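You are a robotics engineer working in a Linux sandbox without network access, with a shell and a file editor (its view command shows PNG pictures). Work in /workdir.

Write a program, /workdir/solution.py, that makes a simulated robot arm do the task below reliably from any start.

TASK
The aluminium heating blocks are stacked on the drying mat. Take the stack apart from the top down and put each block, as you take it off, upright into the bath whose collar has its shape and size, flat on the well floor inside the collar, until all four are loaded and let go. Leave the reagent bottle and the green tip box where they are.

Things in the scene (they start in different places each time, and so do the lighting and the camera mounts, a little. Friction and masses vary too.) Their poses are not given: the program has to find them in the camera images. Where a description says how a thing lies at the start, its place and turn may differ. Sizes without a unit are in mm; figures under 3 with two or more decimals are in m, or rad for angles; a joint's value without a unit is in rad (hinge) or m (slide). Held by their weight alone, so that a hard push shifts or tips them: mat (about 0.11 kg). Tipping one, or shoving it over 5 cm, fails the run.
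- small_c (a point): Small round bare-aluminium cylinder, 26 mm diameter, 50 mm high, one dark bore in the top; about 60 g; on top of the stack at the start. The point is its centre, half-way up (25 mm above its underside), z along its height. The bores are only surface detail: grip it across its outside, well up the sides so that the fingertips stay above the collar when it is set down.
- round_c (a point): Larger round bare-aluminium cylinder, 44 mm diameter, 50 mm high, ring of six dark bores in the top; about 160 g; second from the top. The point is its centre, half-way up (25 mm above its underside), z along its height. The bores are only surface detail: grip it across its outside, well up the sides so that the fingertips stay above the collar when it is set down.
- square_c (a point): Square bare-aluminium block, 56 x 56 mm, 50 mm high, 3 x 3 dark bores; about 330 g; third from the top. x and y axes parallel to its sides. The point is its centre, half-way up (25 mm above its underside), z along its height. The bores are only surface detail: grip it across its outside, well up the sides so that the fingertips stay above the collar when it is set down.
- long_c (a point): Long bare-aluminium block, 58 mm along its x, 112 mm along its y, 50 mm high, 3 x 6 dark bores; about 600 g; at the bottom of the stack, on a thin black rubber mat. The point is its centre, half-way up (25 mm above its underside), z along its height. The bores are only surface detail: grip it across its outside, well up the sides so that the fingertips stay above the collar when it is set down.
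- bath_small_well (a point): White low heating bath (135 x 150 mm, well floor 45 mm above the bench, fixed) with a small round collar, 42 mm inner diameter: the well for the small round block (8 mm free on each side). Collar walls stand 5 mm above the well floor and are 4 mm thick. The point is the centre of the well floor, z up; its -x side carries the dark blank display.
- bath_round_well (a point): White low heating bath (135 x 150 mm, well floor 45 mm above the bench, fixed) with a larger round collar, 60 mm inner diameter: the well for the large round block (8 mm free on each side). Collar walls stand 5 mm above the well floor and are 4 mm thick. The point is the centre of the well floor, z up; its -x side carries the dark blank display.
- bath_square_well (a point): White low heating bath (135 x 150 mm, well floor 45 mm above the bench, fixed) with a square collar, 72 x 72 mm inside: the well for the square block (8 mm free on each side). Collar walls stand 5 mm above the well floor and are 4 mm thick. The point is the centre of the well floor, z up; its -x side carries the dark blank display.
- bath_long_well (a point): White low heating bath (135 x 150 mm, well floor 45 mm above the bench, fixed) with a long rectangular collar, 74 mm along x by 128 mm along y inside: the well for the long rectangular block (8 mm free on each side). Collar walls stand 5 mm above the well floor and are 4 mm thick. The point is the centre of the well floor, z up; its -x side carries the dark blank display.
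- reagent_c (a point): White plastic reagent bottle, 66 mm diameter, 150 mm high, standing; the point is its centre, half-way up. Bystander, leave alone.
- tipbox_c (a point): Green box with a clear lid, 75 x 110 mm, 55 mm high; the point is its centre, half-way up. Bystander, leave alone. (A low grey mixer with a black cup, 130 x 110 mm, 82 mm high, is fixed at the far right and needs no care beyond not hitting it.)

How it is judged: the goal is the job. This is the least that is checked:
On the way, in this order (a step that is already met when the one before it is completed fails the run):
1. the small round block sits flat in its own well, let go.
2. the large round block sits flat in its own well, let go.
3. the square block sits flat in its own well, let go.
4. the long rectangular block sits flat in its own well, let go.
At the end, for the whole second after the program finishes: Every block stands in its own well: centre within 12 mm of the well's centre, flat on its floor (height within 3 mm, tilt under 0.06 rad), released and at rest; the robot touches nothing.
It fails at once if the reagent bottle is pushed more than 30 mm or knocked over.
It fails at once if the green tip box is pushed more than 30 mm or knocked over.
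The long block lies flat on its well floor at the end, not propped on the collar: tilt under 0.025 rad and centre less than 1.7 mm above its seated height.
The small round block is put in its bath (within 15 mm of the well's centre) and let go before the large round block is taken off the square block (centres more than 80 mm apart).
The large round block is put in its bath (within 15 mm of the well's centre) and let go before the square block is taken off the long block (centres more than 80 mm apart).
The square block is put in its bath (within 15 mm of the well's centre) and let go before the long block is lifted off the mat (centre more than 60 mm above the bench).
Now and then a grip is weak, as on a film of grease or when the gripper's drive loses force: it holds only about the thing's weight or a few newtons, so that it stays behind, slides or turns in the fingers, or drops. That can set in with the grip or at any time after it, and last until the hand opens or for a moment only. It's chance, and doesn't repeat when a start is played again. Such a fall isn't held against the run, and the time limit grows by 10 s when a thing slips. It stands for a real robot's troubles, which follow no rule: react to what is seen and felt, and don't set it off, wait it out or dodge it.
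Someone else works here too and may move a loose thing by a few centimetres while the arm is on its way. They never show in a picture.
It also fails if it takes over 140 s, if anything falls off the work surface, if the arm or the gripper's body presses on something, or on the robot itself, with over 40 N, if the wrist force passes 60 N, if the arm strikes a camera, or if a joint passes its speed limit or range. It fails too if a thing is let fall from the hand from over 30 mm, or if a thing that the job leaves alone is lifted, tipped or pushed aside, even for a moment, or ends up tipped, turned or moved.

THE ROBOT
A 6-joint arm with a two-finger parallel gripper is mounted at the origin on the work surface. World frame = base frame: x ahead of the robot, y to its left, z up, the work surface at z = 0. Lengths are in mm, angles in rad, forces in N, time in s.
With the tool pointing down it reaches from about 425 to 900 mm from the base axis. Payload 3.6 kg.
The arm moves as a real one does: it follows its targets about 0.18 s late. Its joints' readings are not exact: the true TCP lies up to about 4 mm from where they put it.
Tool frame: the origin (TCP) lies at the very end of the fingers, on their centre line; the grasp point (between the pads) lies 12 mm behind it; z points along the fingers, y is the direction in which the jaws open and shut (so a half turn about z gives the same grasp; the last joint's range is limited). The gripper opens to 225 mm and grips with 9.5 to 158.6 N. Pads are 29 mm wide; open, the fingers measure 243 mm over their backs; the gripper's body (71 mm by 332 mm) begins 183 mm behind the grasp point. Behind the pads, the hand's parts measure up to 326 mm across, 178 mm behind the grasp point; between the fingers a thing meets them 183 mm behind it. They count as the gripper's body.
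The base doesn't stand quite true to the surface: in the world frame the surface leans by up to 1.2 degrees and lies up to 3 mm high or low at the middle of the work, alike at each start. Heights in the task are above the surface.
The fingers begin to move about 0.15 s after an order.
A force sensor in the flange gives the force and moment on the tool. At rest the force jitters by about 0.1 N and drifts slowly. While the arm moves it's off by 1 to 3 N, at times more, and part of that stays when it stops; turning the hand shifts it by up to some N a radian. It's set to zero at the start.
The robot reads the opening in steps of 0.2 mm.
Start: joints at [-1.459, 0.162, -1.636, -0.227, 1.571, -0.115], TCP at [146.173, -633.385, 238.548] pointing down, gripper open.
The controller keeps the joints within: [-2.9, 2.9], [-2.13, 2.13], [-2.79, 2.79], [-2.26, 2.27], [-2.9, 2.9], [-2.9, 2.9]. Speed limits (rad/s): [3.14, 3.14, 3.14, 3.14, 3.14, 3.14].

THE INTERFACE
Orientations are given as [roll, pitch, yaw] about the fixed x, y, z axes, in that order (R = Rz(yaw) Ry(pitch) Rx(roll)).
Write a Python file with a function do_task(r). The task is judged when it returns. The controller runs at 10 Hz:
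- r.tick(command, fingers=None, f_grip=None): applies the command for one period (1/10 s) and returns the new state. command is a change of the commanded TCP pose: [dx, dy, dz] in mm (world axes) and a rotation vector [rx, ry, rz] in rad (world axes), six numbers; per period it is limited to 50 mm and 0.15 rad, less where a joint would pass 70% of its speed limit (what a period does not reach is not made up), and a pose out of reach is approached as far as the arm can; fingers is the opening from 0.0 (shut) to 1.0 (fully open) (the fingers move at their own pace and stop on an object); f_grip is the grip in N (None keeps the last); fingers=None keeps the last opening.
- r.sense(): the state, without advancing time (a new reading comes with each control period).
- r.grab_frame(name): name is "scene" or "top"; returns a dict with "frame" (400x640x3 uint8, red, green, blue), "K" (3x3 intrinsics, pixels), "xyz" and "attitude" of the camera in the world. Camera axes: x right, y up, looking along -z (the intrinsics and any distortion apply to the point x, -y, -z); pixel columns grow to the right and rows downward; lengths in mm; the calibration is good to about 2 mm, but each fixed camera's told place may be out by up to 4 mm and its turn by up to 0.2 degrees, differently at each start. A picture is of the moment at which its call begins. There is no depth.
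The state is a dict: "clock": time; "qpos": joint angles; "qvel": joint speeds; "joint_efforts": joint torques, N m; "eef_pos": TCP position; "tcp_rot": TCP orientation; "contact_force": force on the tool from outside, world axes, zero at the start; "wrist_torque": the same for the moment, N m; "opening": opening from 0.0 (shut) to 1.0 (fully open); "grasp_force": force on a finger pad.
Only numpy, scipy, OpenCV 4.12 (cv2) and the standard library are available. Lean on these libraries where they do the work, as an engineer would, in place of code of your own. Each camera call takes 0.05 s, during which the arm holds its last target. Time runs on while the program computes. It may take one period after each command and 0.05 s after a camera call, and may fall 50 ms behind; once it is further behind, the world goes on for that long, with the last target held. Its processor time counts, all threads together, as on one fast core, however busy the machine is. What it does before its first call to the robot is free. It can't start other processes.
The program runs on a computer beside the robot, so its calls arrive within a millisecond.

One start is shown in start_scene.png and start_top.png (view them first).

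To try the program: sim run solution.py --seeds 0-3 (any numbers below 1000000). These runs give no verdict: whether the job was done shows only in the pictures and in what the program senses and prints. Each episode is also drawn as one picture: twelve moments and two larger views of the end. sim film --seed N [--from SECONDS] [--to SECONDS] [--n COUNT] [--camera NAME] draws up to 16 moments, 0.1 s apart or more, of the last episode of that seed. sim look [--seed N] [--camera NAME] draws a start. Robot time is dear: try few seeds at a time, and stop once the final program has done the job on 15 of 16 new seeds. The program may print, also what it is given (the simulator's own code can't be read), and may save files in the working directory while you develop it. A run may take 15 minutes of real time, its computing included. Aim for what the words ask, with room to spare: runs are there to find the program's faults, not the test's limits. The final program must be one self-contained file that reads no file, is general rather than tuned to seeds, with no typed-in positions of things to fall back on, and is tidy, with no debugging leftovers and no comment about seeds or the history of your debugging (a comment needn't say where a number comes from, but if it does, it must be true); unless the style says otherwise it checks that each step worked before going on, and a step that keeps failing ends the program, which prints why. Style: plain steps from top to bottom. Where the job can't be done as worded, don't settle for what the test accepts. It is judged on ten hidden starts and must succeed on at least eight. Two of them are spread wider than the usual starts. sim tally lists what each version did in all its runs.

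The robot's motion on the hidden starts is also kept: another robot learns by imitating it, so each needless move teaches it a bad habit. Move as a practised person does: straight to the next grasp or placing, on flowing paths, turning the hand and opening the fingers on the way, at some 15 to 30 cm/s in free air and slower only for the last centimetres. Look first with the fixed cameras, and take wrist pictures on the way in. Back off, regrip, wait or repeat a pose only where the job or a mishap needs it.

View /workdir/start_scene.png

View /workdir/start_top.png

```bash
cd /workdir; ls -la; sim --help; sim run --help; nproc; python3 -c "import cv2,scipy,matplotlib"
```

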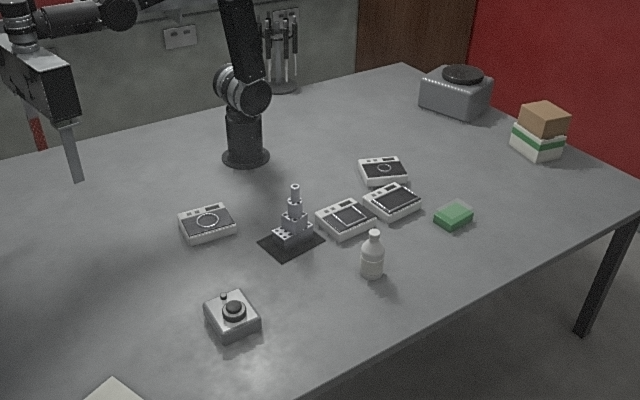

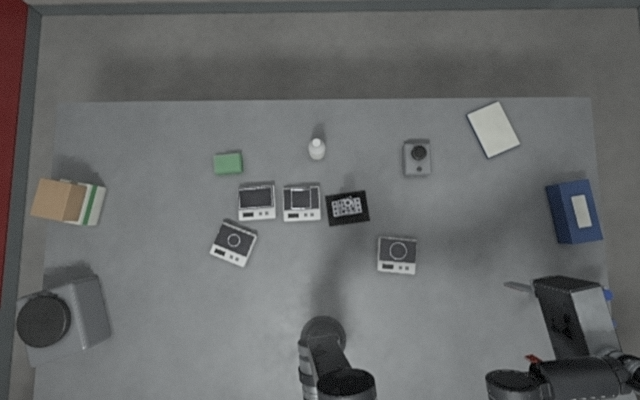

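```text
total 668
drwxr-xr-x  3 agent agent   4096 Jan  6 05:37 .
drwxr-xr-x 23 root  root    4096 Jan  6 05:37 ..
drwxr-xr-x  2 agent agent   4096 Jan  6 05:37 pics
-rw-r--r--  1 agent agent 353678 Jan  1  1970 start_scene.png
-rw-r--r--  1 agent agent 315018 Jan  1  1970 start_top.png
usage: sim [-h] {run,look,film,tally} ...

positional arguments:
  {run,look,film,tally}

options:
  -h, --help            show this help message and exit
usage: sim run [-h] [--seeds SEEDS] [--film] program

positional arguments:
  program

options:
  -h, --help     show this help message and exit
  --seeds SEEDS
  --film
4
Traceback (most recent call last):
  File "<string>", line 1, in <module>
    import cv2,scipy,matplotlib
ModuleNotFoundError: No module named 'matplotlib'
```

```bash
cd /workdir; mkdir -p data; cat > cap.py <<'E'
import numpy as np, pickle, os, time
def do_task(r):
    d={'s':r.sense(),'scene':[],'top':[]}
    for i in range(6):
        for n in('scene','top'): d[n].append(r.grab_frame(n))
    print(d['s'])
    for n in('scene','top'): print({k:v for k,v in d[n][0].items() if k!='frame'})
    pickle.dump(d,open('/workdir/data/c_%d.pkl'%(abs(d['top'][0]['xyz'][0]*1000)),'wb'))
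E
sim run cap.py --seeds 0-3; ls -lt data pics; sim look --help; sim tally
```

```text
seed 0: ran (1.9 s)
  peaks (forces smoothed over 0.04 s; joint_speed as a share of its limit): {'wrist_N': 0.27, 'joint_speed': 0.0}
  printed:
    {'clock': 0.0, 'qpos': array([-1.45931001,  0.16183218, -1.63626815, -0.2264191 ,  1.57080133,
           -0.1153303 ]), 'qvel': array([ 0.00093143, -0.00073597, -0.00214595, -0.00110137, -0.00152621,
            0.00010626]), 'joint_efforts': array([-1.24400173e-01, -4.99365335e+01,  4.60669396e+01, -1.12082760e+01,
           -2.35863030e-02,  2.36467398e-02]), 'eef_pos': array([ 146.13439134, -633.09423109,  238.05364856]), 'tcp_rot': array([-3.14148586e+00,  8.78448255e-04, -1.34397966e+00]), 'contact_force': array([0., 0., 0.]), 'wrist_torque': array([-6.66503297e-05, -9.37791432e-04,  5.67279790e-04]), 'grasp_force': 0.0, 'opening': 0.999933291826025}
    {'K': array([[530.11164281,   0.        , 320.37451729],
           [  0.        , 530.11164281, 194.65813826],
           [  0.        ,   0.        ,   1.        ]]), 'xyz': array([1576.36522745, -729.25181009, 1055.48486029]), 'attitude': array([ 0.9378147 , -0.01670573,  0.96800758])}
    {'K': array([[314.76411307,   0.        , 319.52257649],
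           [  0.        , 314.76411307, 198.84092991],
           [  0.        ,   0.        ,   1.        ]]), 'xyz': array([ 438.37093471,  -37.75025401, 1271.33957659]), 'attitude': array([ 0.10705119,  0.01643489, -1.57673382])}
seed 1: ran (1.9 s)
  peaks (forces smoothed over 0.04 s; joint_speed as a share of its limit): {'wrist_N': 0.27, 'joint_speed': 0.0}
  printed:
    {'clock': 0.0, 'qpos': array([-1.45929579,  0.1618452 , -1.63628796, -0.22643324,  1.57080534,
           -0.11529271]), 'qvel': array([-0.00041937,  0.00021624, -0.00185785, -0.00036969,  0.00223264,
            0.00181066]), 'joint_efforts': array([-1.11639049e-01, -5.00136999e+01,  4.60960650e+01, -1.11995368e+01,
            4.14415474e-02,  5.49080047e-02]), 'eef_pos': array([ 146.14445813, -633.08772286,  238.03722612]), 'tcp_rot': array([-3.14147975e+00,  8.96562409e-04, -1.34400303e+00]), 'contact_force': array([0., 0., 0.]), 'wrist_torque': array([0.01086954, 0.00724594, 0.00409576]), 'grasp_force': 0.0, 'opening': 0.999933291826025}
    {'K': array([[530.11164281,   0.        , 320.37451729],
           [  0.        , 530.11164281, 194.65813826],
           [  0.        ,   0.        ,   1.        ]]), 'xyz': array([1578.20003828, -750.56816148, 1018.61828589]), 'attitude': array([ 0.9615092 , -0.02116941,  0.95261523])}
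    {'K': array([[314.76411307,   0.        , 319.52257649],
           [  0.        , 314.76411307, 198.84092991],
           [  0.        ,   0.        ,   1.        ]]), 'xyz': array([ 423.39642382,  -28.3557326 , 1294.20376626]), 'attitude': array([ 0.11595978,  0.02035575, -1.59096076])}
seed 2: ran (1.9 s)
  peaks (forces smoothed over 0.04 s; joint_speed as a share of its limit): {'wrist_N': 0.27, 'joint_speed': 0.0}
  printed:
    {'clock': 0.0, 'qpos': array([-1.45927667,  0.16184569, -1.63627883, -0.22642042,  1.57078988,
           -0.11528131]), 'qvel': array([-0.00066296, -0.00100334,  0.00105237,  0.00041638,  0.00128614,
           -0.00133006]), 'joint_efforts': array([-1.24188772e-01, -5.00655720e+01,  4.60646399e+01, -1.12094491e+01,
           -1.82466441e-02, -4.22812798e-02]), 'eef_pos': array([ 146.15052708, -633.08486062,  238.03909486]), 'tcp_rot': array([-3.14149464e+00,  9.02481048e-04, -1.34399531e+00]), 'contact_force': array([0., 0., 0.]), 'wrist_torque': array([-0.00016686,  0.00157911,  0.00119079]), 'grasp_force': 0.0, 'opening': 0.999933291826025}
    {'K': array([[530.11164281,   0.        , 320.37451729],
           [  0.        , 530.11164281, 194.65813826],
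           [  0.        ,   0.        ,   1.        ]]), 'xyz': array([1596.2832925 , -724.47897936, 1043.27289685]), 'attitude': array([0.93913734, 0.00615873, 0.96679203])}
    {'K': array([[314.76411307,   0.        , 319.52257649],
           [  0.        , 314.76411307, 198.84092991],
           [  0.        ,   0.        ,   1.        ]]), 'xyz': array([ 433.08075817,  -10.50399153, 1297.58645691]), 'attitude': array([ 0.11087641, -0.00829956, -1.55588665])}
seed 3: ran (1.9 s)
  peaks (forces smoothed over 0.04 s; joint_speed as a share of its limit): {'wrist_N': 0.27, 'joint_speed': 0.0}
  printed:
    {'clock': 0.0, 'qpos': array([-1.45929045,  0.16184313, -1.63629302, -0.22642204,  1.57082447,
           -0.1153002 ]), 'qvel': array([-9.84646335e-04,  8.47885047e-04,  2.39704206e-05,  8.05221462e-04,
           -2.83348288e-04, -8.71340474e-04]), 'joint_efforts': array([-1.73441520e-01, -5.01527224e+01,  4.60513826e+01, -1.11434289e+01,
            9.52249337e-03, -8.33094853e-03]), 'eef_pos': array([ 146.15447644, -633.07954341,  238.03295521]), 'tcp_rot': array([-3.14145911e+00,  9.08455183e-04, -1.34399020e+00]), 'contact_force': array([0., 0., 0.]), 'wrist_torque': array([-0.00855698,  0.00134026,  0.0065232 ]), 'grasp_force': 0.0, 'opening': 0.999933291826025}
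    {'K': array([[530.11164281,   0.        , 320.37451729],
           [  0.        , 530.11164281, 194.65813826],
           [  0.        ,   0.        ,   1.        ]]), 'xyz': array([1594.85886284, -740.38969436, 1044.11100665]), 'attitude': array([ 0.93969686, -0.00884935,  0.96862804])}
    {'K': array([[314.76411307,   0.        , 319.52257649],
           [  0.        , 314.76411307, 198.84092991],
           [  0.        ,   0.        ,   1.        ]]), 'xyz': array([ 446.34614558,  -27.44828069, 1298.5701107 ]), 'attitude': array([ 0.08212831,  0.02794614, -1.54755026])}
4 run
data:
total 36016
-rw-r--r-- 1 agent agent 9220063 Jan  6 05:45 c_438370.pkl
-rw-r--r-- 1 agent agent 9220063 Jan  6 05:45 c_446346.pkl
-rw-r--r-- 1 agent agent 9220063 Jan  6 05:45 c_433080.pkl
-rw-r--r-- 1 agent agent 9220063 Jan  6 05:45 c_423396.pkl

pics:
total 0
usage: sim look [-h] [--seed SEED] [--camera CAMERA]

options:
  -h, --help       show this help message and exit
  --seed SEED
  --camera CAMERA
version 1, cap.py: 4 runs, on seeds 0-3; peak wrist force 0 N, highest fall 0 mm, largest shift of a thing to be left alone 0 mm
The program as it stands hasn't run.
```

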